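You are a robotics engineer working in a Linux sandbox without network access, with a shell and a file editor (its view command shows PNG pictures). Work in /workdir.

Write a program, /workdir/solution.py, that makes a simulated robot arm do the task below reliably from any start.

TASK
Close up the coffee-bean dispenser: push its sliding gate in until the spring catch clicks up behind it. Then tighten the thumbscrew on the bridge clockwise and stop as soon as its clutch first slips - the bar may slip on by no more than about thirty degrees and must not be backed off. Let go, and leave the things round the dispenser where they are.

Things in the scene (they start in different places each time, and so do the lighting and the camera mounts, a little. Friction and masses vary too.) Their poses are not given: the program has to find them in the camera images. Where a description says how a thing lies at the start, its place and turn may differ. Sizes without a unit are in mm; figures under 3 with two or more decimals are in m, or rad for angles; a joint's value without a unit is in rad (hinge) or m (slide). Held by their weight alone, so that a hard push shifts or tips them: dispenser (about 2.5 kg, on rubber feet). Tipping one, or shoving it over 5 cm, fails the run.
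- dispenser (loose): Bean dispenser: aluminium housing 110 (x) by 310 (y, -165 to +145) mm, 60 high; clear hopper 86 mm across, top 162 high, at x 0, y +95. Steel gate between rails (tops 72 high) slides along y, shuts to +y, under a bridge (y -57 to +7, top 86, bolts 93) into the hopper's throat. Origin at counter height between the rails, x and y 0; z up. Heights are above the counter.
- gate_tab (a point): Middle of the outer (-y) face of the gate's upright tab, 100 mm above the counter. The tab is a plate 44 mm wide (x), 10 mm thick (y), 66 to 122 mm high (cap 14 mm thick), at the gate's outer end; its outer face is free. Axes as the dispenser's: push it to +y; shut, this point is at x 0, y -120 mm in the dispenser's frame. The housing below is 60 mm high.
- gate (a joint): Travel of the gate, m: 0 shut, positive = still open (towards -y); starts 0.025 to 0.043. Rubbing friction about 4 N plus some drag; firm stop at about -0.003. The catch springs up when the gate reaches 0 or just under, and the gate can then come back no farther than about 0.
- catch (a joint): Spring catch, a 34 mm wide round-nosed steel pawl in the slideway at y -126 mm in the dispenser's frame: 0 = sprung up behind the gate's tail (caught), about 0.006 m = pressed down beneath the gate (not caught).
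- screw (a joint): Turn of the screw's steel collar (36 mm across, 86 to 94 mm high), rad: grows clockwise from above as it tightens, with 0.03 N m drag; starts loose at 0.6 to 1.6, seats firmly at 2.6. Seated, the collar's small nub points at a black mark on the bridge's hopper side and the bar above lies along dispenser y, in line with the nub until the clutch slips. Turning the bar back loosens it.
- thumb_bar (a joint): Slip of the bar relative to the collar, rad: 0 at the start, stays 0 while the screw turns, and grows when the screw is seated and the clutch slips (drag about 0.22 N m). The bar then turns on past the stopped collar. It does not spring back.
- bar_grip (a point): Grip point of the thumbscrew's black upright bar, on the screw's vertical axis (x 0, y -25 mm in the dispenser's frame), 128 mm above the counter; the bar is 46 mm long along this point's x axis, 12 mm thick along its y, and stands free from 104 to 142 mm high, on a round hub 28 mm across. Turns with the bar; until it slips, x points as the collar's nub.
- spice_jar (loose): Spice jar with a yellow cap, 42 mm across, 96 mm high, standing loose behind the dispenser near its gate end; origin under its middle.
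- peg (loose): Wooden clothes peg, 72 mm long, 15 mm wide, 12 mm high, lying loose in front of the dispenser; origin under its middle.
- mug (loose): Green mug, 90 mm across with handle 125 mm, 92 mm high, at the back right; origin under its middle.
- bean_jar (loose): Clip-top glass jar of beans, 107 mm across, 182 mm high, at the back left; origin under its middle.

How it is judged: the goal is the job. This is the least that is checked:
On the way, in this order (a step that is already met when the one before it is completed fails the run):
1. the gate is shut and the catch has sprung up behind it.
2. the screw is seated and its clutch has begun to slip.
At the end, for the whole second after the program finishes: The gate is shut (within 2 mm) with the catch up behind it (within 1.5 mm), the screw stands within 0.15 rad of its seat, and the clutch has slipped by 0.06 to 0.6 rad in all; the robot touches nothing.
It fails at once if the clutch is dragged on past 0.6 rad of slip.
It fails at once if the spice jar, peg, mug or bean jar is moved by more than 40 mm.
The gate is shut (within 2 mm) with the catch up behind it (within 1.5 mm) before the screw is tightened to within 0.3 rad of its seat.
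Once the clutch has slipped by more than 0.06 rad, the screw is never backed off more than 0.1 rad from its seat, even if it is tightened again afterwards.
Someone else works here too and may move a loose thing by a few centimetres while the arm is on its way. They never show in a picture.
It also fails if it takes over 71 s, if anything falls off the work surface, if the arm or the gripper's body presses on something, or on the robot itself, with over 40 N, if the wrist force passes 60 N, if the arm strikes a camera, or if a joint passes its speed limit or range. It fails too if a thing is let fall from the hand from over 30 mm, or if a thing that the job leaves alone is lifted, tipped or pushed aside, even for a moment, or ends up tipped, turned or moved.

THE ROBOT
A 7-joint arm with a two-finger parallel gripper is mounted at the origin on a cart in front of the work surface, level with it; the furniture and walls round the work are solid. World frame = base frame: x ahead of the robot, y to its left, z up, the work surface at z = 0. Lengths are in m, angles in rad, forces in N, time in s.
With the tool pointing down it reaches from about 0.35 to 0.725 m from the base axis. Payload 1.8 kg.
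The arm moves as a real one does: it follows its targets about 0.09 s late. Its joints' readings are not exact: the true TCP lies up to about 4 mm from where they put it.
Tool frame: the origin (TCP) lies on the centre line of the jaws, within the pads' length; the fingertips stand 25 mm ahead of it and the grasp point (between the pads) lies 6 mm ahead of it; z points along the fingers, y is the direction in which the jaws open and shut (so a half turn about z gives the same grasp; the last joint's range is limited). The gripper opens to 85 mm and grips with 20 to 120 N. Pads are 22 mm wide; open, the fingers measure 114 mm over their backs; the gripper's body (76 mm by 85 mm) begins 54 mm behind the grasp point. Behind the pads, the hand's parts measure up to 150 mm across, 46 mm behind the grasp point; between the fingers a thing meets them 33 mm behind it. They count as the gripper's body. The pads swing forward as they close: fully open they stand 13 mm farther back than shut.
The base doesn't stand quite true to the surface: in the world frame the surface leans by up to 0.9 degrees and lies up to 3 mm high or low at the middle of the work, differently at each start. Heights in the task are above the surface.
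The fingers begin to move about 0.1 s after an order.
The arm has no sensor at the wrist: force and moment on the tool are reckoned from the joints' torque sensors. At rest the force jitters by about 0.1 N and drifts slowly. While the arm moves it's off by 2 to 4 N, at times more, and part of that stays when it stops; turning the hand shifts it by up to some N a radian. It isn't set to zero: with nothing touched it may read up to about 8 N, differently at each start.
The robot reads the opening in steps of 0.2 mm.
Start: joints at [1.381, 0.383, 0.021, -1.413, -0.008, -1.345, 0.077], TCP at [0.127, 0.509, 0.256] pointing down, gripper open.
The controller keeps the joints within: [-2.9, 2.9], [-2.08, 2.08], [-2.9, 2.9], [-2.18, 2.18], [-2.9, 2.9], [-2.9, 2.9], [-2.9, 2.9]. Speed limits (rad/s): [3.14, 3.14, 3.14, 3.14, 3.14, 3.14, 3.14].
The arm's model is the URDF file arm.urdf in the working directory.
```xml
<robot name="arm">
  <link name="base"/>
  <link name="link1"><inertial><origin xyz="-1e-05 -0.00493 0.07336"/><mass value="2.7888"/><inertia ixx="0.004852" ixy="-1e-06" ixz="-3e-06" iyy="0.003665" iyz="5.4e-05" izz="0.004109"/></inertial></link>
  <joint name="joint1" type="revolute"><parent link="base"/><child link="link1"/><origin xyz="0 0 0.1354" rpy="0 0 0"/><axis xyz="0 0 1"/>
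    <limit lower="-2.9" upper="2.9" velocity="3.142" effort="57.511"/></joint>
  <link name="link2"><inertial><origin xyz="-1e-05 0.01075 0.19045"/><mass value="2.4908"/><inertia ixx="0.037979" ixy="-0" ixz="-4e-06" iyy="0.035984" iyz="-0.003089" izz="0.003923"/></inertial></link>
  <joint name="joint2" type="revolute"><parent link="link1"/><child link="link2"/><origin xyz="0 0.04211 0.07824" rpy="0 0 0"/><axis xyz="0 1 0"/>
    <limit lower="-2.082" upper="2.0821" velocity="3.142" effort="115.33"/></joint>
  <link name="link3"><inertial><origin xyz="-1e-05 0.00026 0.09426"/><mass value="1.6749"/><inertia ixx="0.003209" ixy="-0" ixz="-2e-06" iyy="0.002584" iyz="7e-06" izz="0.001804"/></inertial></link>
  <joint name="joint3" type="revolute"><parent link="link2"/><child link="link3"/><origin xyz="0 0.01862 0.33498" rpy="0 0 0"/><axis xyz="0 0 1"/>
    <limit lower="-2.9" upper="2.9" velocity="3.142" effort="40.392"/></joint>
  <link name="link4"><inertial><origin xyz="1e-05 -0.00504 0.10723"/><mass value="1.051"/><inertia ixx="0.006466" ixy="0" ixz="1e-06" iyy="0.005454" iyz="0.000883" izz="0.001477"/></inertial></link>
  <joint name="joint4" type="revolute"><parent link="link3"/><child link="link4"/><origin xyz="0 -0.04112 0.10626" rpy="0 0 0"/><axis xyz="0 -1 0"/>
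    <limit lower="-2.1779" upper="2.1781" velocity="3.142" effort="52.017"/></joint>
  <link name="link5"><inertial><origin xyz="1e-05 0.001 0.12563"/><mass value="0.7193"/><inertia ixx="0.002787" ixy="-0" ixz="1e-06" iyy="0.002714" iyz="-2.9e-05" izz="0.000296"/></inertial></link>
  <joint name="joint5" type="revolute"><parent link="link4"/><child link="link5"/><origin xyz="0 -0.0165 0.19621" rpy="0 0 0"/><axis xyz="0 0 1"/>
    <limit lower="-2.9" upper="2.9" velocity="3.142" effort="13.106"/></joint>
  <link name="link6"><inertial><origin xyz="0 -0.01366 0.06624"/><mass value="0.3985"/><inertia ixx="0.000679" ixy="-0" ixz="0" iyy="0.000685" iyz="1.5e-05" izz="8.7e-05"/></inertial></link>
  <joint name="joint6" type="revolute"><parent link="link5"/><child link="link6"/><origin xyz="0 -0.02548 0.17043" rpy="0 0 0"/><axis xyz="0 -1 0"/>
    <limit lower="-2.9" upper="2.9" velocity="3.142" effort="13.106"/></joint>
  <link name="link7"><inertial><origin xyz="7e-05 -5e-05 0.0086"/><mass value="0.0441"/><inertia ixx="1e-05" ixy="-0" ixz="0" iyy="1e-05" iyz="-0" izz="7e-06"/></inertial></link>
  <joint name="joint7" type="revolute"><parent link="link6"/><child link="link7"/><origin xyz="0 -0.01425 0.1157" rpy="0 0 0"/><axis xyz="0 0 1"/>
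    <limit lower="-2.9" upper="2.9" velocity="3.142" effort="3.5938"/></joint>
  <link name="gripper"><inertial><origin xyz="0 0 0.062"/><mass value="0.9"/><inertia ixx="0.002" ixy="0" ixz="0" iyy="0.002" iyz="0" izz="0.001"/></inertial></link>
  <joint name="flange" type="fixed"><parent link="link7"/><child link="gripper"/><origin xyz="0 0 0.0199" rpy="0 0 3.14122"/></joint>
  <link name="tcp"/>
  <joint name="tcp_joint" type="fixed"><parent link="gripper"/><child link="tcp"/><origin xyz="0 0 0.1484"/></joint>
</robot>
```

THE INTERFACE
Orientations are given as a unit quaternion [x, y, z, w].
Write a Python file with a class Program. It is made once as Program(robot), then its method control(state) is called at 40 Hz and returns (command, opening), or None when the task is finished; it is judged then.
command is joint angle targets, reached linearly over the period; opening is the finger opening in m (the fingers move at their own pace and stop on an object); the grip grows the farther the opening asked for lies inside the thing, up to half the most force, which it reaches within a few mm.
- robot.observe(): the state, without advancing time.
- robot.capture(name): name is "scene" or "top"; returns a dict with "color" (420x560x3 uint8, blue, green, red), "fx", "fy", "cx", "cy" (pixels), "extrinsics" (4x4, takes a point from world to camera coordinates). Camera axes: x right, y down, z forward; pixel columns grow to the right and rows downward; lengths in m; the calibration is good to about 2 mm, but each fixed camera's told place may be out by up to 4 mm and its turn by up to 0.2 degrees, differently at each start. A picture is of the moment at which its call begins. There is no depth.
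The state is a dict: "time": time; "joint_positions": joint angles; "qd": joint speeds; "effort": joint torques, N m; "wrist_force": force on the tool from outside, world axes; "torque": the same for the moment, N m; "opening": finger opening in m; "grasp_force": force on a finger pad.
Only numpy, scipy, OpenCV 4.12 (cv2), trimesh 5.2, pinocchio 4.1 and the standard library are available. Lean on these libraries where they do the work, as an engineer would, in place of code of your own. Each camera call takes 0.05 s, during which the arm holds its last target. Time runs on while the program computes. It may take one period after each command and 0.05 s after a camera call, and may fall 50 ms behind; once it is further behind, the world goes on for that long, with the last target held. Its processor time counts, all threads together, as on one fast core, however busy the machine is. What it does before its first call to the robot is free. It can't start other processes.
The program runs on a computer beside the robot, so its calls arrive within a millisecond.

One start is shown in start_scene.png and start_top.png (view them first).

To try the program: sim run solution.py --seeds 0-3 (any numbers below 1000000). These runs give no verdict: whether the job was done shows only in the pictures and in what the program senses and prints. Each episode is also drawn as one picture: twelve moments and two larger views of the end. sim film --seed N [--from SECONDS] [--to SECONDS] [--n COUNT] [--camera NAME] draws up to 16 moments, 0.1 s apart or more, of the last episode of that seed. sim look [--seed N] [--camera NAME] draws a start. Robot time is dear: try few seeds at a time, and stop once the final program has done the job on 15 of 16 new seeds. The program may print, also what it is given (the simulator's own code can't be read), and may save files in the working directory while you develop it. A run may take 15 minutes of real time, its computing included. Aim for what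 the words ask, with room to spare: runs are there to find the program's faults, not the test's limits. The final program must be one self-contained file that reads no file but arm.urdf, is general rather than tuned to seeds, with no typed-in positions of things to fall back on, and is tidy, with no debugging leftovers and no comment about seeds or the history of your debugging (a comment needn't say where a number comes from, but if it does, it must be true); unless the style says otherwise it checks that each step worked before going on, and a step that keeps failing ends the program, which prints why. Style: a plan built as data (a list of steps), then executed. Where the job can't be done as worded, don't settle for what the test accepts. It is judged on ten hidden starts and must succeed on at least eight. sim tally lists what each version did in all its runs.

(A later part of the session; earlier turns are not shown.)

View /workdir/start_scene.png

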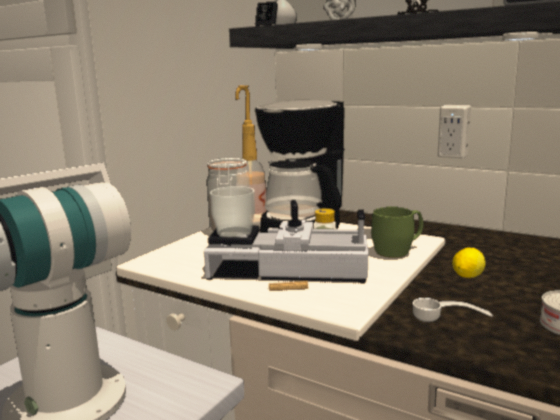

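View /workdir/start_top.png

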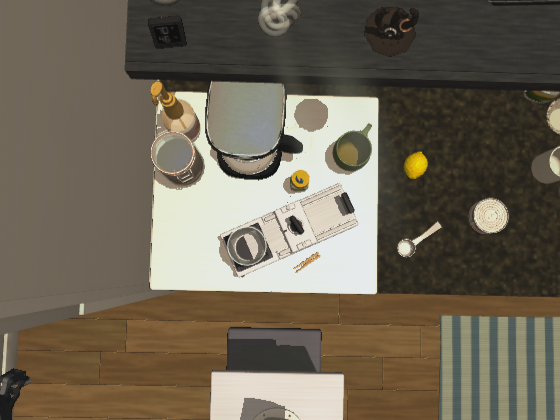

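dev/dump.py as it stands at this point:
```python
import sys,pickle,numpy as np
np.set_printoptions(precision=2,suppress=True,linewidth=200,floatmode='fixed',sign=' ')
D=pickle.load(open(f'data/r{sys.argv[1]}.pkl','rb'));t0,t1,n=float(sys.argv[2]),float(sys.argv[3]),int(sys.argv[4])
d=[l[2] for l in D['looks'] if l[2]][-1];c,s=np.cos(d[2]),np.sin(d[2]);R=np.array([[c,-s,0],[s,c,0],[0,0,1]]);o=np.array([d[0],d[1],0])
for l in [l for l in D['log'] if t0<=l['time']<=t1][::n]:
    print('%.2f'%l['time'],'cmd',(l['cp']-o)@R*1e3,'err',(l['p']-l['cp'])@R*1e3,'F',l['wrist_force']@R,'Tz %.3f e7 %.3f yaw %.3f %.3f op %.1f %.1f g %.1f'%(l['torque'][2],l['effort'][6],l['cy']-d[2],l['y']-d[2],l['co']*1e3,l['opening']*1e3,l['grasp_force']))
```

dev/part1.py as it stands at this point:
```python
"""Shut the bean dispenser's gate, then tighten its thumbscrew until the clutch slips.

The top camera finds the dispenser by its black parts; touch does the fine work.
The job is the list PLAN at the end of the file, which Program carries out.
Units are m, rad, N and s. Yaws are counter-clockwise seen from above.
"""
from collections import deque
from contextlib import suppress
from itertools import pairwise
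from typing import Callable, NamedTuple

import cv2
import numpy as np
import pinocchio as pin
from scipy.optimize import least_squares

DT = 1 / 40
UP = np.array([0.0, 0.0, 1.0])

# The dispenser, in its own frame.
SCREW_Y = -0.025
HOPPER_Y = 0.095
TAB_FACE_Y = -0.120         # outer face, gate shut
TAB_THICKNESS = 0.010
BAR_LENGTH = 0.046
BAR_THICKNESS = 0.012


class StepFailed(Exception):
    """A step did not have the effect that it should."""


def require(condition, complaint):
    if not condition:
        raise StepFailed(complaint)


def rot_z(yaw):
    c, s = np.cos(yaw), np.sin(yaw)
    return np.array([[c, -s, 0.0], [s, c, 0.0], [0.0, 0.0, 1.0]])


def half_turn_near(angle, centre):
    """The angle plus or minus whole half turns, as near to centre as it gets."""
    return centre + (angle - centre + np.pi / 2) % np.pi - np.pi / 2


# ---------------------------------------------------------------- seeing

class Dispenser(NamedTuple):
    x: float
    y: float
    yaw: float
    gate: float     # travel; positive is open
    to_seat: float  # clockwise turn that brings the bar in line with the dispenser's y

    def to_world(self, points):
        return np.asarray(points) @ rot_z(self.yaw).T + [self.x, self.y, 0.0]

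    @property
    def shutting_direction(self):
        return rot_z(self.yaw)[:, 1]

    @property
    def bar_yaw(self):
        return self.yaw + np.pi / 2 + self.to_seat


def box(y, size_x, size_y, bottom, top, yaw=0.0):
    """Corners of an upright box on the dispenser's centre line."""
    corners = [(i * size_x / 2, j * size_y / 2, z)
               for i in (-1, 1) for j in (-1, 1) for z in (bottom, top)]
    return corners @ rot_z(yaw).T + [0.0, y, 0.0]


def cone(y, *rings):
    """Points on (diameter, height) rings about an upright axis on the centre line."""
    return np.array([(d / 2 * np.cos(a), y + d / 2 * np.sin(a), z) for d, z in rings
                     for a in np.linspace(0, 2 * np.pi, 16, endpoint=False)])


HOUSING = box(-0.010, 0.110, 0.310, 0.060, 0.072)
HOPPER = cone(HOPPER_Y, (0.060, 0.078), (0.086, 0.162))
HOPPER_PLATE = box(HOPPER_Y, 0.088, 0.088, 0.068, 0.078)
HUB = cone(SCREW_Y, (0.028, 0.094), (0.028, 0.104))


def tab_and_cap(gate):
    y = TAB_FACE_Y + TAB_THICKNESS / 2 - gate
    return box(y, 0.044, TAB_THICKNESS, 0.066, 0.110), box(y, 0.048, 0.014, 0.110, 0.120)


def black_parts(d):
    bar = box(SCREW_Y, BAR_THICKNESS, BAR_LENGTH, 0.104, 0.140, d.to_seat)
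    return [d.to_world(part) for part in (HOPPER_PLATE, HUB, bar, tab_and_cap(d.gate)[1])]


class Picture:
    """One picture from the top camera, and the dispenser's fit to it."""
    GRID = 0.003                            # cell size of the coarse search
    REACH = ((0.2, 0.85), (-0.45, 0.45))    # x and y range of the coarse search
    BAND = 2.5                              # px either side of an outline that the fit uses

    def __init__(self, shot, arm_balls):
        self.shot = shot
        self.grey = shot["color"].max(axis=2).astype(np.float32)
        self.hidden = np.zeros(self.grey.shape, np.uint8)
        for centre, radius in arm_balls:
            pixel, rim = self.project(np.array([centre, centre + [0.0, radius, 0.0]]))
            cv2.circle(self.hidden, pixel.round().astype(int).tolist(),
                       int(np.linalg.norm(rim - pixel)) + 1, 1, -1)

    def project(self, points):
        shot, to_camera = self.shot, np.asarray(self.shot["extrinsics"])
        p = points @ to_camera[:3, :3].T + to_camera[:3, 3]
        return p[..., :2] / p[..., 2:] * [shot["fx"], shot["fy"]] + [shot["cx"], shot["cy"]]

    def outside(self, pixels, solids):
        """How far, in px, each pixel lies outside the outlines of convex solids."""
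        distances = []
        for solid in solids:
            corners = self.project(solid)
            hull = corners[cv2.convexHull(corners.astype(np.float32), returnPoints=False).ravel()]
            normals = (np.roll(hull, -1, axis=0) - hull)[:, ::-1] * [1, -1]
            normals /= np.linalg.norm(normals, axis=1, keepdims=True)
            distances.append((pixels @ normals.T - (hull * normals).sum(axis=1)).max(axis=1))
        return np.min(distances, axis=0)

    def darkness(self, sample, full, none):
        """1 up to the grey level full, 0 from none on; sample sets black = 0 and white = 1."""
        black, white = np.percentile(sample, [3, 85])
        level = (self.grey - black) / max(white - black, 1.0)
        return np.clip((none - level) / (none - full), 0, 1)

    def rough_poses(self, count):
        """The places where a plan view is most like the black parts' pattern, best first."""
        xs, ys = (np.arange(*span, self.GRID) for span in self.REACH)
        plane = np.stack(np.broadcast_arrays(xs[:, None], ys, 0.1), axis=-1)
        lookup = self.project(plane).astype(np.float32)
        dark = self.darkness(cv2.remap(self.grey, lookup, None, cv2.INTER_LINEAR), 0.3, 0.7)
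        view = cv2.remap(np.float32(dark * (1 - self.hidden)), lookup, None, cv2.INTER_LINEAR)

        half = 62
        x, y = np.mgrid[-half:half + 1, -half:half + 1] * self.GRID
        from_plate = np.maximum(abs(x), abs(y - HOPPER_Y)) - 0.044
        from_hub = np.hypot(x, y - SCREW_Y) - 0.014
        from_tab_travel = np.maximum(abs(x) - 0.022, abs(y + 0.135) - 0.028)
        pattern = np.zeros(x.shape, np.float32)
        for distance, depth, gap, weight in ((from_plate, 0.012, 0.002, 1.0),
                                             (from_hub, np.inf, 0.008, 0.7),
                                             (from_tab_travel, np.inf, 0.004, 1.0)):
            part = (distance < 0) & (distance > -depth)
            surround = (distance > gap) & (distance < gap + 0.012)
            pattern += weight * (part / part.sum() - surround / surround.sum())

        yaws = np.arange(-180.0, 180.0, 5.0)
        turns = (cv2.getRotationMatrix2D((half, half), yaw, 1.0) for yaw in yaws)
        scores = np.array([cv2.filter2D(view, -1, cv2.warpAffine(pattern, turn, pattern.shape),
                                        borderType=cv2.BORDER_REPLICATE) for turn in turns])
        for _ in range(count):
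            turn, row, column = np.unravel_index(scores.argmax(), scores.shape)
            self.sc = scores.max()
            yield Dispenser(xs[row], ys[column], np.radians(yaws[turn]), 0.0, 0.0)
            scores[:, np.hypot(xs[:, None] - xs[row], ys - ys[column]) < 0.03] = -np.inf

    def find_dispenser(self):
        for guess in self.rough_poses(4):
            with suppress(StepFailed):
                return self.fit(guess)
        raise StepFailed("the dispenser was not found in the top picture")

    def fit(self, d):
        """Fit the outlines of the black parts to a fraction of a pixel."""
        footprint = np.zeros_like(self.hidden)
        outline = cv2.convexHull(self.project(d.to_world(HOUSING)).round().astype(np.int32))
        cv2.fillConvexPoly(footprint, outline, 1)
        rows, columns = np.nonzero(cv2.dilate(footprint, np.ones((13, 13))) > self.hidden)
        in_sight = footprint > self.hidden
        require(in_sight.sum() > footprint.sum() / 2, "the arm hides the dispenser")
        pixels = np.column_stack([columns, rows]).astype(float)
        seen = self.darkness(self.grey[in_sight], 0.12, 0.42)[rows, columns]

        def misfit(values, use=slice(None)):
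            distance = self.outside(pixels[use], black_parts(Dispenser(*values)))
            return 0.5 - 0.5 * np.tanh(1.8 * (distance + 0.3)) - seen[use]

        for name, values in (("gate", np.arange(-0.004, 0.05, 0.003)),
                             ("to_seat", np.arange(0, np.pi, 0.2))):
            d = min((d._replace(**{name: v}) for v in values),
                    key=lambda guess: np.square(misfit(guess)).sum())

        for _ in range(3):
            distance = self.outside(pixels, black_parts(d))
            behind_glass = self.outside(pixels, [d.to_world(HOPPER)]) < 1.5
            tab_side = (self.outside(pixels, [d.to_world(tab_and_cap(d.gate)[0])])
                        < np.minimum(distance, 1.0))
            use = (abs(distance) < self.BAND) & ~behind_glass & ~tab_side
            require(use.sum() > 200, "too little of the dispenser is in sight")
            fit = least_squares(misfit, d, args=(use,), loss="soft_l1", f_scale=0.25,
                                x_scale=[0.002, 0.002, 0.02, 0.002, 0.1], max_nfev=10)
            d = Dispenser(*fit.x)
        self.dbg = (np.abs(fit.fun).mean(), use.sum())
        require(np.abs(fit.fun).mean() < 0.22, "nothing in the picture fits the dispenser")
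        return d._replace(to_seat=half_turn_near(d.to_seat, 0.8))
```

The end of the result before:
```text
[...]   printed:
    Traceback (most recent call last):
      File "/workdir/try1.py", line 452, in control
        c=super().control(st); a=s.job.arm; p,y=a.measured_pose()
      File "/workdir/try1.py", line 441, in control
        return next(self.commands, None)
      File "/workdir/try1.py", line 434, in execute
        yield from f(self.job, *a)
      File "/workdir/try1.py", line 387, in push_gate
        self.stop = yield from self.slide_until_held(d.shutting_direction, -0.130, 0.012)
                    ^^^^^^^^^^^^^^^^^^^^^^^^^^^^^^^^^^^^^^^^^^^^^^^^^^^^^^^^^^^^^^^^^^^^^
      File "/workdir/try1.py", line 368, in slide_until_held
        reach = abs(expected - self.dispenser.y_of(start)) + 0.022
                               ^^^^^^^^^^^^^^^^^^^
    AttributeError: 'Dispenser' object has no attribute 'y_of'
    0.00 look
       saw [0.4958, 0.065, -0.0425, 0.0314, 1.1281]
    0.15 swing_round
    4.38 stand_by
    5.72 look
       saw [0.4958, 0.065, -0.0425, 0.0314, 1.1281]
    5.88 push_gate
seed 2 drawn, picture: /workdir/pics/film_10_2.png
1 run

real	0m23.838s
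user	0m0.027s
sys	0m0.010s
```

```bash
cd /workdir; python3 - <<'E'
s=open('dev/part1.py').read()
if 'def y_of' not in s:
  s=s.replace('''    @property
    def shutting_direction''','''    def y_of(self, point):
        return (point - self.to_world([0.0, 0.0, 0.0])) @ self.shutting_direction

    @property
    def shutting_direction''')
open('dev/part1.py','w').write(s)
E
cat dev/part1.py dev/part2.py dev/log.py > try1.py; time sim run try1.py --seeds 2
```

```text
seed 2: ran (38.8 s, 1.95 s of it while the program computed)
  peaks (forces smoothed over 0.04 s; joint_speed as a share of its limit): {'wrist_N': 11.08, 'joint_speed': 0.54}
  printed:
    0.00 look
       saw [0.4958, 0.065, -0.0425, 0.0314, 1.1281]
    0.15 swing_round
    4.38 stand_by
    5.72 look
       saw [0.4958, 0.065, -0.0425, 0.0314, 1.1281]
    5.88 push_gate
       held -0.12927761041624547 7.093629129230976 4.98465858399868
    13.53 stand_by
    14.56 look
       saw [0.4959, 0.0649, -0.0405, -0.0026, 1.125]
    14.71 try_catch
       held -0.10140630848668314 7.038807570934296 4.98465858399868
    back 0.02787130192956233
    21.18 stand_by
    22.38 look
       saw [0.4958, 0.065, -0.0423, 0.001, 1.1284]
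    22.52 grip_bar
    29.57 tighten
    34.87 stand_by
    36.39 look
       saw [0.4959, 0.0651, -0.041, 0.0012, -0.2289]
    log 454228
seed 2 drawn, picture: /workdir/pics/film_11_2.png
1 run

real	0m53.366s
user	0m0.022s
sys	0m0.004s
```

```bash
cd /workdir; python3 dev/dump.py 454228 17.8 21.2 4; echo; python3 dev/dump.py 454228 26.2 35 5
python3 - <<'E'
import pickle,numpy as np,cv2,sys
sys.path.insert(0,'dev')
from part1 import *
D=pickle.load(open('data/r454228.pkl','rb'));o=[];t=[]
for l in D['looks'][2:]:
    d=Dispenser(*D['looks'][2][2]);P=d.to_world([0,-.126,.066])
    c=Picture(l[3][0],[]).project(P).astype(int);im=np.mean([s['color'] for s in l[3]],0).astype(np.uint8)
    o.append(cv2.resize(im[c[1]-30:c[1]+15,c[0]-25:c[0]+25],None,fx=10,fy=10,interpolation=cv2.INTER_CUBIC))
    c=Picture(l[0],[]).project(P).astype(int);t.append(cv2.resize(l[0]['color'][c[1]-25:c[1]+25,c[0]-25:c[0]+25],None,fx=10,fy=10,interpolation=cv2.INTER_CUBIC))
cv2.imwrite('/tmp/catch.png',np.vstack([np.hstack(o),np.hstack(t)]))
E
```

View /tmp/catch.png

View /workdir/pics/film_11_2.png

```text
17.80 cmd [  0.05 -85.48 124.67] err [-0.06 -0.18  3.61] F [-5.70 -0.04 -2.98] Tz 0.038 e7 -0.079 yaw -1.570 -1.570 op 0.0 0.0 g 0.0
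17.90 cmd [  0.05 -85.48 123.24] err [-0.05 -0.19  1.71] F [-4.55  0.35 -4.05] Tz 0.005 e7 0.011 yaw -1.570 -1.570 op 0.0 0.0 g 0.0
18.00 cmd [  0.05 -85.48 123.00] err [-0.02 -0.20  0.41] F [-3.53  0.17 -3.88] Tz 0.010 e7 -0.180 yaw -1.570 -1.570 op 0.0 0.0 g 0.0
18.10 cmd [  0.05 -86.08 123.00] err [ 0.05  0.38  0.10] F [-3.58 -0.14 -3.13] Tz 0.039 e7 -0.110 yaw -1.570 -1.570 op 0.0 0.0 g 0.0
18.20 cmd [  0.05 -86.88 123.00] err [ 0.09  1.04  0.06] F [-3.36  0.54 -2.25] Tz -0.016 e7 -0.094 yaw -1.570 -1.570 op 0.0 0.0 g 0.0
18.30 cmd [  0.05 -87.68 123.00] err [ 0.09  0.90  0.07] F [-3.53  1.45 -2.58] Tz -0.091 e7 -0.192 yaw -1.570 -1.570 op 0.0 0.0 g 0.0
18.40 cmd [  0.05 -88.48 123.00] err [ 0.08  0.99  0.06] F [-4.05  1.80 -2.80] Tz -0.111 e7 -0.236 yaw -1.570 -1.570 op 0.0 0.0 g 0.0
18.50 cmd [  0.05 -89.28 123.00] err [ 0.07  0.96  0.07] F [-4.48  2.22 -3.29] Tz -0.119 e7 -0.236 yaw -1.570 -1.570 op 0.0 0.0 g 0.0
18.60 cmd [  0.05 -90.08 123.00] err [ 0.07  0.98  0.06] F [-4.43  2.21 -4.28] Tz -0.133 e7 -0.127 yaw -1.570 -1.570 op 0.0 0.0 g 0.0
18.70 cmd [  0.05 -90.88 123.00] err [ 0.06  1.00  0.06] F [-3.99  1.14 -3.72] Tz -0.069 e7 -0.104 yaw -1.570 -1.570 op 0.0 0.0 g 0.0
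18.80 cmd [  0.05 -91.68 123.00] err [ 0.05  0.99  0.06] F [-3.98  2.37 -4.15] Tz -0.159 e7 -0.177 yaw -1.570 -1.570 op 0.0 0.0 g 0.0
18.90 cmd [  0.05 -92.48 123.00] err [ 0.04  1.01  0.06] F [-4.11  2.84 -4.36] Tz -0.180 e7 -0.309 yaw -1.570 -1.570 op 0.0 0.0 g 0.0
19.00 cmd [  0.05 -93.28 123.00] err [-0.01  1.03 -0.12] F [-4.45  3.04 -4.40] Tz -0.210 e7 -0.191 yaw -1.570 -1.570 op 0.0 0.0 g 0.0
19.10 cmd [  0.05 -94.08 123.00] err [-0.01  1.00 -0.14] F [-5.37  2.80 -4.88] Tz -0.175 e7 -0.342 yaw -1.570 -1.570 op 0.0 0.0 g 0.0
19.20 cmd [  0.05 -94.88 123.00] err [-0.04  1.02 -0.15] F [-4.69  2.98 -5.22] Tz -0.195 e7 -0.264 yaw -1.570 -1.570 op 0.0 0.0 g 0.0
19.30 cmd [  0.05 -95.68 123.00] err [-0.05  1.00 -0.15] F [-3.98  2.98 -4.54] Tz -0.196 e7 -0.376 yaw -1.570 -1.570 op 0.0 0.0 g 0.0
19.40 cmd [  0.05 -96.48 123.00] err [-0.07  1.00 -0.14] F [-3.57  1.63 -4.90] Tz -0.106 e7 -0.329 yaw -1.570 -1.570 op 0.0 0.0 g 0.0
19.50 cmd [  0.06 -97.28 123.00] err [-0.08  1.01 -0.14] F [-3.02  2.43 -5.50] Tz -0.169 e7 -0.160 yaw -1.570 -1.570 op 0.0 0.0 g 0.0
19.60 cmd [  0.06 -98.08 123.00] err [-0.10  1.00 -0.14] F [-4.82  2.21 -4.66] Tz -0.128 e7 -0.230 yaw -1.570 -1.570 op 0.0 0.0 g 0.0
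19.70 cmd [  0.06 -98.88 123.00] err [-0.14  1.28 -0.17] F [-4.75  1.77 -4.86] Tz -0.087 e7 -0.128 yaw -1.570 -1.570 op 0.0 0.0 g 0.2
19.80 cmd [  0.06 -99.68 123.00] err [-0.14  2.01 -0.18] F [-4.16  2.73 -4.10] Tz -0.110 e7 -0.243 yaw -1.570 -1.571 op 0.0 -0.0 g 0.4
19.90 cmd [   0.06 -100.48  123.00] err [-0.14  2.74 -0.19] F [-3.84  3.43 -3.86] Tz -0.117 e7 -0.254 yaw -1.570 -1.572 op 0.0 -0.0 g 0.8
20.00 cmd [   0.06 -101.28  123.00] err [-0.15  3.47 -0.21] F [-3.28  4.61 -3.57] Tz -0.134 e7 -0.144 yaw -1.570 -1.572 op 0.0 -0.0 g 1.2
20.10 cmd [   0.06 -102.08  123.00] err [-0.15  4.21 -0.21] F [-3.98  5.23 -2.83] Tz -0.104 e7 -0.171 yaw -1.570 -1.573 op 0.0 -0.0 g 1.8
20.20 cmd [   0.06 -102.88  123.00] err [-0.15  4.52 -0.21] F [-4.53  6.08 -2.98] Tz -0.097 e7 -0.261 yaw -1.570 -1.572 op 0.0 -0.0 g 2.1
20.30 cmd [   0.06 -103.68  123.00] err [-0.16  3.55 -0.23] F [-4.21  5.35 -3.61] Tz -0.069 e7 -0.065 yaw -1.570 -1.571 op 0.0 -0.0 g 2.1
20.40 cmd [   0.06 -104.48  123.00] err [-0.15  3.08 -0.28] F [-3.53  5.64 -2.65] Tz -0.065 e7 -0.158 yaw -1.570 -1.571 op 0.0 -0.0 g 2.4
20.50 cmd [   0.06 -105.28  123.00] err [-0.16  3.81 -0.28] F [-2.89  6.69 -1.78] Tz -0.062 e7 -0.088 yaw -1.570 -1.572 op 0.0 -0.0 g 2.8
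20.60 cmd [   0.06 -106.08  123.00] err [-0.16  4.56 -0.28] F [-2.82  7.15 -1.12] Tz -0.052 e7 -0.007 yaw -1.570 -1.572 op 0.0 -0.0 g 3.1
20.70 cmd [   0.06 -106.88  123.00] err [-0.18  5.29 -0.30] F [-2.58  7.77 -0.18] Tz -0.049 e7 -0.076 yaw -1.570 -1.572 op 0.0 -0.0 g 3.4
20.80 cmd [   0.05 -106.64  123.00] err [-0.16  5.02 -0.27] F [-3.10  8.03 -0.02] Tz -0.044 e7 -0.254 yaw -1.570 -1.572 op 0.0 -0.0 g 3.7
20.90 cmd [  -0.00 -103.54  123.00] err [-0.10  1.91 -0.27] F [-3.28  7.88  0.15] Tz -0.037 e7 0.086 yaw -1.570 -1.572 op 0.0 -0.0 g 3.7
21.00 cmd [ -0.08 -99.12 123.00] err [-0.01 -2.39 -0.27] F [-3.40  7.07 -2.13] Tz -0.099 e7 0.022 yaw -1.570 -1.572 op 0.0 -0.0 g 2.8
21.10 cmd [ -0.12 -96.75 123.00] err [ 0.06 -4.49 -0.21] F [-3.19  5.47 -7.08] Tz -0.198 e7 -0.058 yaw -1.570 -1.569 op 0.0 -0.0 g 1.3
21.20 cmd [ -0.13 -96.61 123.77] err [ 0.14 -4.44 -0.85] F [-4.91  2.29 -6.49] Tz -0.073 e7 0.046 yaw -1.570 -1.570 op 0.0 0.0 g 0.5

26.22 cmd [ -0.17 -25.16 140.03] err [-0.00  0.24  0.91] F [-3.14 -3.14 -3.45] Tz -0.071 e7 0.127 yaw -0.444 -0.443 op 44.0 44.0 g 0.0
26.34 cmd [ -0.17 -25.16 140.00] err [ 0.06  0.15  0.12] F [-4.28 -3.81 -4.96] Tz -0.142 e7 -0.001 yaw -0.444 -0.443 op 44.0 44.0 g 0.0
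26.47 cmd [ -0.17 -25.16 140.00] err [ 0.08  0.17  0.09] F [-4.36 -3.58 -5.07] Tz -0.131 e7 -0.071 yaw -0.444 -0.443 op 44.0 44.0 g 0.0
26.59 cmd [ -0.17 -25.16 140.00] err [ 0.02  0.34  0.05] F [-4.75 -4.84 -5.22] Tz -0.114 e7 0.068 yaw -0.444 -0.443 op 44.0 44.0 g 0.0
26.72 cmd [ -0.17 -25.16 140.00] err [ 0.03  0.21  0.05] F [-4.98 -5.59 -5.10] Tz -0.101 e7 -0.087 yaw -0.444 -0.443 op 43.2 44.0 g 0.0
26.84 cmd [ -0.17 -25.16 140.00] err [ 0.04  0.09  0.05] F [-5.04 -5.49 -4.25] Tz -0.118 e7 -0.012 yaw -0.444 -0.443 op 41.4 43.3 g 0.0
26.97 cmd [ -0.17 -25.16 140.00] err [ 0.05  0.08  0.05] F [-5.03 -5.31 -4.49] Tz -0.123 e7 0.024 yaw -0.444 -0.443 op 39.5 41.5 g 0.0
27.09 cmd [ -0.17 -25.16 140.00] err [ 0.04  0.11  0.04] F [-5.14 -5.65 -4.50] Tz -0.121 e7 0.017 yaw -0.444 -0.444 op 37.6 39.7 g 0.0
27.22 cmd [ -0.17 -25.16 140.00] err [ 0.04  0.11  0.04] F [-4.98 -5.18 -4.70] Tz -0.117 e7 0.090 yaw -0.444 -0.444 op 35.7 37.6 g 0.0
27.34 cmd [ -0.17 -25.16 140.00] err [ 0.04  0.08  0.05] F [-5.25 -5.37 -4.60] Tz -0.137 e7 -0.028 yaw -0.444 -0.444 op 33.9 35.8 g 0.0
27.47 cmd [ -0.17 -25.16 140.00] err [ 0.05  0.08  0.05] F [-5.20 -5.79 -4.35] Tz -0.123 e7 0.002 yaw -0.444 -0.444 op 32.0 34.0 g 0.0
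27.59 cmd [ -0.17 -25.16 140.00] err [ 0.05  0.10  0.05] F [-5.33 -5.67 -4.26] Tz -0.123 e7 -0.073 yaw -0.444 -0.444 op 30.1 32.1 g 0.0
27.72 cmd [ -0.17 -25.16 140.00] err [ 0.05  0.09 -0.01] F [-4.96 -5.17 -3.94] Tz -0.123 e7 -0.067 yaw -0.444 -0.443 op 28.2 30.1 g 0.0
27.84 cmd [ -0.17 -25.16 140.00] err [ 0.01  0.09 -0.16] F [-5.13 -5.02 -4.32] Tz -0.130 e7 0.011 yaw -0.444 -0.444 op 26.4 28.3 g 0.0
27.97 cmd [ -0.17 -25.16 140.00] err [ 0.01  0.10 -0.16] F [-4.68 -4.73 -3.87] Tz -0.112 e7 -0.043 yaw -0.444 -0.444 op 24.5 26.4 g 0.0
28.09 cmd [ -0.17 -25.16 140.00] err [ 0.01  0.09 -0.16] F [-4.54 -4.36 -4.41] Tz -0.111 e7 -0.046 yaw -0.444 -0.444 op 22.6 24.6 g 0.0
28.22 cmd [ -0.17 -25.16 140.00] err [ 0.02  0.08 -0.17] F [-4.54 -4.67 -4.04] Tz -0.118 e7 0.051 yaw -0.444 -0.444 op 20.7 22.8 g 0.0
28.34 cmd [ -0.17 -25.16 140.00] err [ 0.01  0.09 -0.17] F [-4.38 -4.57 -3.97] Tz -0.107 e7 0.053 yaw -0.444 -0.444 op 18.9 20.7 g 0.0
28.47 cmd [ -0.17 -25.16 140.00] err [ 0.01  0.10 -0.17] F [-4.24 -4.64 -4.15] Tz -0.096 e7 -0.020 yaw -0.444 -0.444 op 17.0 18.9 g 0.0
28.59 cmd [ -0.17 -25.16 140.00] err [-0.20 -0.33 -0.13] F [-3.23 -4.24 -4.56] Tz -0.051 e7 -0.016 yaw -0.444 -0.443 op 15.1 17.1 g 0.1
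28.72 cmd [ -0.19 -25.34 140.00] err [-0.58 -0.94 -0.08] F [-1.74 -5.22 -4.31] Tz 0.059 e7 0.162 yaw -0.444 -0.443 op 13.2 15.3 g 0.2
28.84 cmd [ -0.38 -25.92 140.00] err [-0.74 -1.28 -0.14] F [-1.78 -3.25 -2.02] Tz -0.003 e7 0.062 yaw -0.444 -0.446 op 11.4 13.2 g 0.1
28.97 cmd [ -0.57 -26.42 140.00] err [-0.58 -0.87 -0.23] F [-4.28 -2.03 -1.17] Tz -0.197 e7 -0.357 yaw -0.444 -0.457 op 9.9 11.9 g 17.0
29.09 cmd [ -0.61 -26.63 140.00] err [-0.51 -0.68 -0.19] F [-5.16 -2.27  1.46] Tz -0.147 e7 -0.322 yaw -0.444 -0.453 op 9.9 11.2 g 57.4
29.22 cmd [ -0.62 -26.71 140.00] err [-0.49 -0.58 -0.20] F [-4.77 -2.94  2.28] Tz -0.121 e7 -0.279 yaw -0.444 -0.452 op 9.9 11.2 g 57.4
29.34 cmd [ -0.63 -26.74 140.00] err [-0.48 -0.55 -0.19] F [-5.07 -2.73  2.32] Tz -0.137 e7 -0.037 yaw -0.444 -0.452 op 9.9 11.2 g 57.4
29.47 cmd [ -0.63 -26.76 140.00] err [-0.48 -0.53 -0.19] F [-5.19 -2.81  2.64] Tz -0.148 e7 -0.269 yaw -0.444 -0.452 op 9.9 11.2 g 57.4
29.59 cmd [ -0.63 -26.77 140.00] err [-0.48 -0.53 -0.20] F [-5.25 -2.75  2.77] Tz -0.148 e7 -0.207 yaw -0.459 -0.452 op 9.9 11.2 g 57.4
29.72 cmd [ -0.63 -26.77 140.00] err [-0.48 -0.51 -0.19] F [-5.97 -2.67  2.12] Tz -0.122 e7 0.030 yaw -0.496 -0.458 op 9.9 11.2 g 57.3
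29.84 cmd [ -0.64 -26.77 140.00] err [-0.50 -0.52 -0.19] F [-6.78 -3.39  2.25] Tz -0.133 e7 -0.050 yaw -0.534 -0.494 op 9.9 11.2 g 57.3
29.97 cmd [ -0.66 -26.79 140.00] err [-0.50 -0.54 -0.19] F [-6.50 -3.01  3.00] Tz -0.116 e7 -0.067 yaw -0.571 -0.531 op 9.9 11.2 g 57.3
30.09 cmd [ -0.68 -26.82 140.00] err [-0.51 -0.56 -0.20] F [-5.15 -2.26  1.54] Tz -0.043 e7 0.142 yaw -0.609 -0.569 op 9.9 11.2 g 57.3
30.22 cmd [ -0.71 -26.86 140.00] err [-0.52 -0.56 -0.21] F [-5.36 -1.06  2.97] Tz -0.113 e7 0.062 yaw -0.646 -0.606 op 9.9 11.2 g 57.3
30.34 cmd [ -0.75 -26.90 140.00] err [-0.52 -0.56 -0.21] F [-5.91 -1.51  4.39] Tz -0.118 e7 -0.026 yaw -0.684 -0.644 op 9.9 11.2 g 57.4
30.47 cmd [ -0.78 -26.93 140.00] err [-0.52 -0.55 -0.21] F [-6.76 -2.92  3.24] Tz -0.088 e7 0.031 yaw -0.721 -0.681 op 9.9 11.2 g 57.4
30.59 cmd [ -0.82 -26.97 140.00] err [-0.52 -0.56 -0.22] F [-6.54 -2.03  4.13] Tz -0.095 e7 0.116 yaw -0.759 -0.718 op 9.9 11.2 g 57.5
30.72 cmd [ -0.85 -27.01 140.00] err [-0.52 -0.55 -0.23] F [-6.08 -2.17  3.27] Tz -0.056 e7 0.012 yaw -0.796 -0.756 op 9.9 11.2 g 57.5
30.84 cmd [ -0.89 -27.04 140.00] err [-0.52 -0.56 -0.24] F [-6.08 -2.37  3.90] Tz -0.028 e7 0.058 yaw -0.834 -0.793 op 9.9 11.2 g 57.6
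30.97 cmd [ -0.93 -27.07 140.00] err [-0.52 -0.55 -0.24] F [-6.62 -3.18  5.41] Tz 0.008 e7 0.107 yaw -0.871 -0.831 op 9.9 11.2 g 57.6
31.09 cmd [ -0.97 -27.10 140.00] err [-0.53 -0.56 -0.25] F [-6.37 -1.95  5.48] Tz -0.044 e7 0.092 yaw -0.909 -0.868 op 9.9 11.2 g 57.7
31.22 cmd [ -1.01 -27.13 140.00] err [-0.53 -0.55 -0.26] F [-6.82 -2.10  4.49] Tz -0.027 e7 0.095 yaw -0.946 -0.906 op 9.9 11.2 g 57.8
31.34 cmd [ -1.05 -27.16 140.00] err [-0.52 -0.55 -0.26] F [-5.61 -1.62  4.98] Tz -0.014 e7 0.136 yaw -0.984 -0.943 op 9.9 11.2 g 57.8
31.47 cmd [ -1.09 -27.19 140.00] err [-0.52 -0.55 -0.26] F [-6.55 -0.90  5.99] Tz -0.080 e7 0.026 yaw -1.021 -0.981 op 9.9 11.2 g 57.9
31.59 cmd [ -1.14 -27.22 140.00] err [-0.54 -0.56 -0.26] F [-6.31 -0.88  4.30] Tz -0.067 e7 0.052 yaw -1.059 -1.018 op 9.9 11.2 g 57.8
31.72 cmd [ -1.20 -27.25 140.00] err [-0.54 -0.55 -0.26] F [-6.32 -0.16  5.77] Tz -0.118 e7 -0.030 yaw -1.096 -1.056 op 9.9 11.2 g 57.8
31.84 cmd [ -1.25 -27.27 140.00] err [-0.54 -0.54 -0.25] F [-6.35  0.49  4.35] Tz -0.157 e7 -0.037 yaw -1.134 -1.093 op 9.9 11.2 g 57.8
31.97 cmd [ -1.31 -27.29 140.00] err [-0.54 -0.55 -0.25] F [-8.35 -0.83  4.73] Tz -0.088 e7 0.017 yaw -1.171 -1.131 op 9.9 11.2 g 57.8
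32.09 cmd [ -1.36 -27.32 140.00] err [-0.54 -0.55 -0.26] F [-7.01 -1.59  3.77] Tz -0.000 e7 0.118 yaw -1.209 -1.169 op 9.9 11.2 g 57.8
32.22 cmd [ -1.42 -27.35 140.00] err [-0.54 -0.54 -0.25] F [-6.88 -0.79  5.19] Tz -0.040 e7 0.055 yaw -1.246 -1.206 op 9.9 11.2 g 57.8
32.34 cmd [ -1.48 -27.37 140.00] err [-0.54 -0.54 -0.25] F [-5.65 -1.21  4.68] Tz 0.011 e7 0.095 yaw -1.284 -1.244 op 9.9 11.2 g 57.8
32.47 cmd [ -1.53 -27.39 140.00] err [-0.54 -0.54 -0.25] F [-9.63 -1.47  5.63] Tz -0.013 e7 0.103 yaw -1.321 -1.281 op 9.9 11.2 g 57.8
32.59 cmd [ -1.59 -27.40 140.00] err [-0.54 -0.53 -0.25] F [-8.13 -2.05  5.44] Tz 0.063 e7 0.084 yaw -1.359 -1.319 op 9.9 11.2 g 57.8
32.72 cmd [ -1.65 -27.41 140.00] err [-0.54 -0.53 -0.25] F [-6.59  0.24  5.75] Tz -0.072 e7 -0.004 yaw -1.396 -1.357 op 9.9 11.2 g 57.8
32.84 cmd [ -1.71 -27.42 140.00] err [-0.55 -0.52 -0.26] F [-6.91  0.64  5.10] Tz -0.080 e7 -0.005 yaw -1.434 -1.394 op 9.9 11.2 g 57.8
32.97 cmd [ -1.76 -27.42 140.00] err [-0.55 -0.53 -0.26] F [-7.39 -0.24  5.51] Tz -0.021 e7 0.109 yaw -1.471 -1.432 op 9.9 11.2 g 57.8
33.09 cmd [ -1.82 -27.43 140.00] err [-0.54 -0.52 -0.25] F [-7.56 -0.55  5.48] Tz 0.018 e7 0.084 yaw -1.509 -1.469 op 9.9 11.2 g 57.8
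33.22 cmd [ -1.88 -27.43 140.00] err [-0.54 -0.52 -0.25] F [-7.60 -1.73  5.05] Tz 0.125 e7 0.271 yaw -1.546 -1.507 op 9.9 11.2 g 57.8
33.34 cmd [ -1.94 -27.43 140.00] err [-0.55 -0.52 -0.26] F [-6.83 -0.16  5.56] Tz 0.004 e7 0.110 yaw -1.584 -1.544 op 9.9 11.2 g 57.8
33.47 cmd [ -1.99 -27.43 140.00] err [-0.53 -0.49 -0.25] F [-6.73  0.14  4.00] Tz 0.194 e7 0.306 yaw -1.621 -1.579 op 9.9 11.2 g 57.8
33.59 cmd [ -2.04 -27.43 140.00] err [-0.55 -0.34 -0.24] F [-7.46 -0.53  6.20] Tz 0.205 e7 0.412 yaw -1.659 -1.613 op 9.9 11.2 g 57.8
33.72 cmd [ -2.10 -27.44 140.00] err [-0.54 -0.37 -0.26] F [-6.71 -1.77  6.56] Tz 0.320 e7 0.484 yaw -1.696 -1.652 op 9.9 11.2 g 57.8
33.84 cmd [ -2.14 -27.44 140.00] err [-0.54 -0.36 -0.24] F [-6.59 -1.43  4.56] Tz 0.283 e7 0.369 yaw -1.734 -1.689 op 9.9 11.2 g 57.8
33.97 cmd [ -2.20 -27.44 140.00] err [-0.55 -0.34 -0.25] F [-5.49 -2.09  2.99] Tz 0.337 e7 0.430 yaw -1.771 -1.727 op 9.9 11.2 g 57.8
34.09 cmd [ -2.26 -27.44 140.00] err [-0.56 -0.33 -0.24] F [-4.57  0.05  4.40] Tz 0.168 e7 0.176 yaw -1.809 -1.764 op 9.9 11.2 g 57.8
34.22 cmd [ -2.29 -27.44 140.00] err [-0.59 -0.31 -0.25] F [-6.21 -0.39  4.39] Tz 0.256 e7 0.334 yaw -1.824 -1.800 op 9.9 11.2 g 57.8
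34.34 cmd [ -2.29 -27.44 140.00] err [-0.60 -0.31 -0.25] F [-5.56 -0.79  3.95] Tz 0.264 e7 0.324 yaw -1.824 -1.811 op 9.9 11.2 g 57.8
34.47 cmd [ -2.29 -27.44 140.00] err [-0.60 -0.31 -0.25] F [-5.15 -0.61  3.88] Tz 0.248 e7 0.278 yaw -1.824 -1.812 op 9.9 11.2 g 57.8
34.59 cmd [ -2.29 -27.44 140.00] err [-0.60 -0.31 -0.25] F [-5.24 -0.45  3.72] Tz 0.241 e7 0.402 yaw -1.824 -1.812 op 40.0 11.2 g 57.8
34.72 cmd [ -2.29 -27.44 140.00] err [ 0.13  0.09 -1.43] F [-2.60 -1.62 -6.19] Tz 0.144 e7 0.282 yaw -1.824 -1.816 op 40.0 17.1 g 0.0
34.84 cmd [ -2.29 -27.44 140.00] err [ 0.45  1.80 -1.46] F [-4.96 -0.33 -3.62] Tz 0.218 e7 0.322 yaw -1.824 -1.821 op 40.0 35.6 g 0.0
34.97 cmd [ -2.29 -27.44 147.77] err [ 0.40  0.86 -9.22] F [-4.61 -0.14 -5.63] Tz 0.078 e7 0.185 yaw -1.824 -1.819 op 40.0 39.9 g 0.0
```

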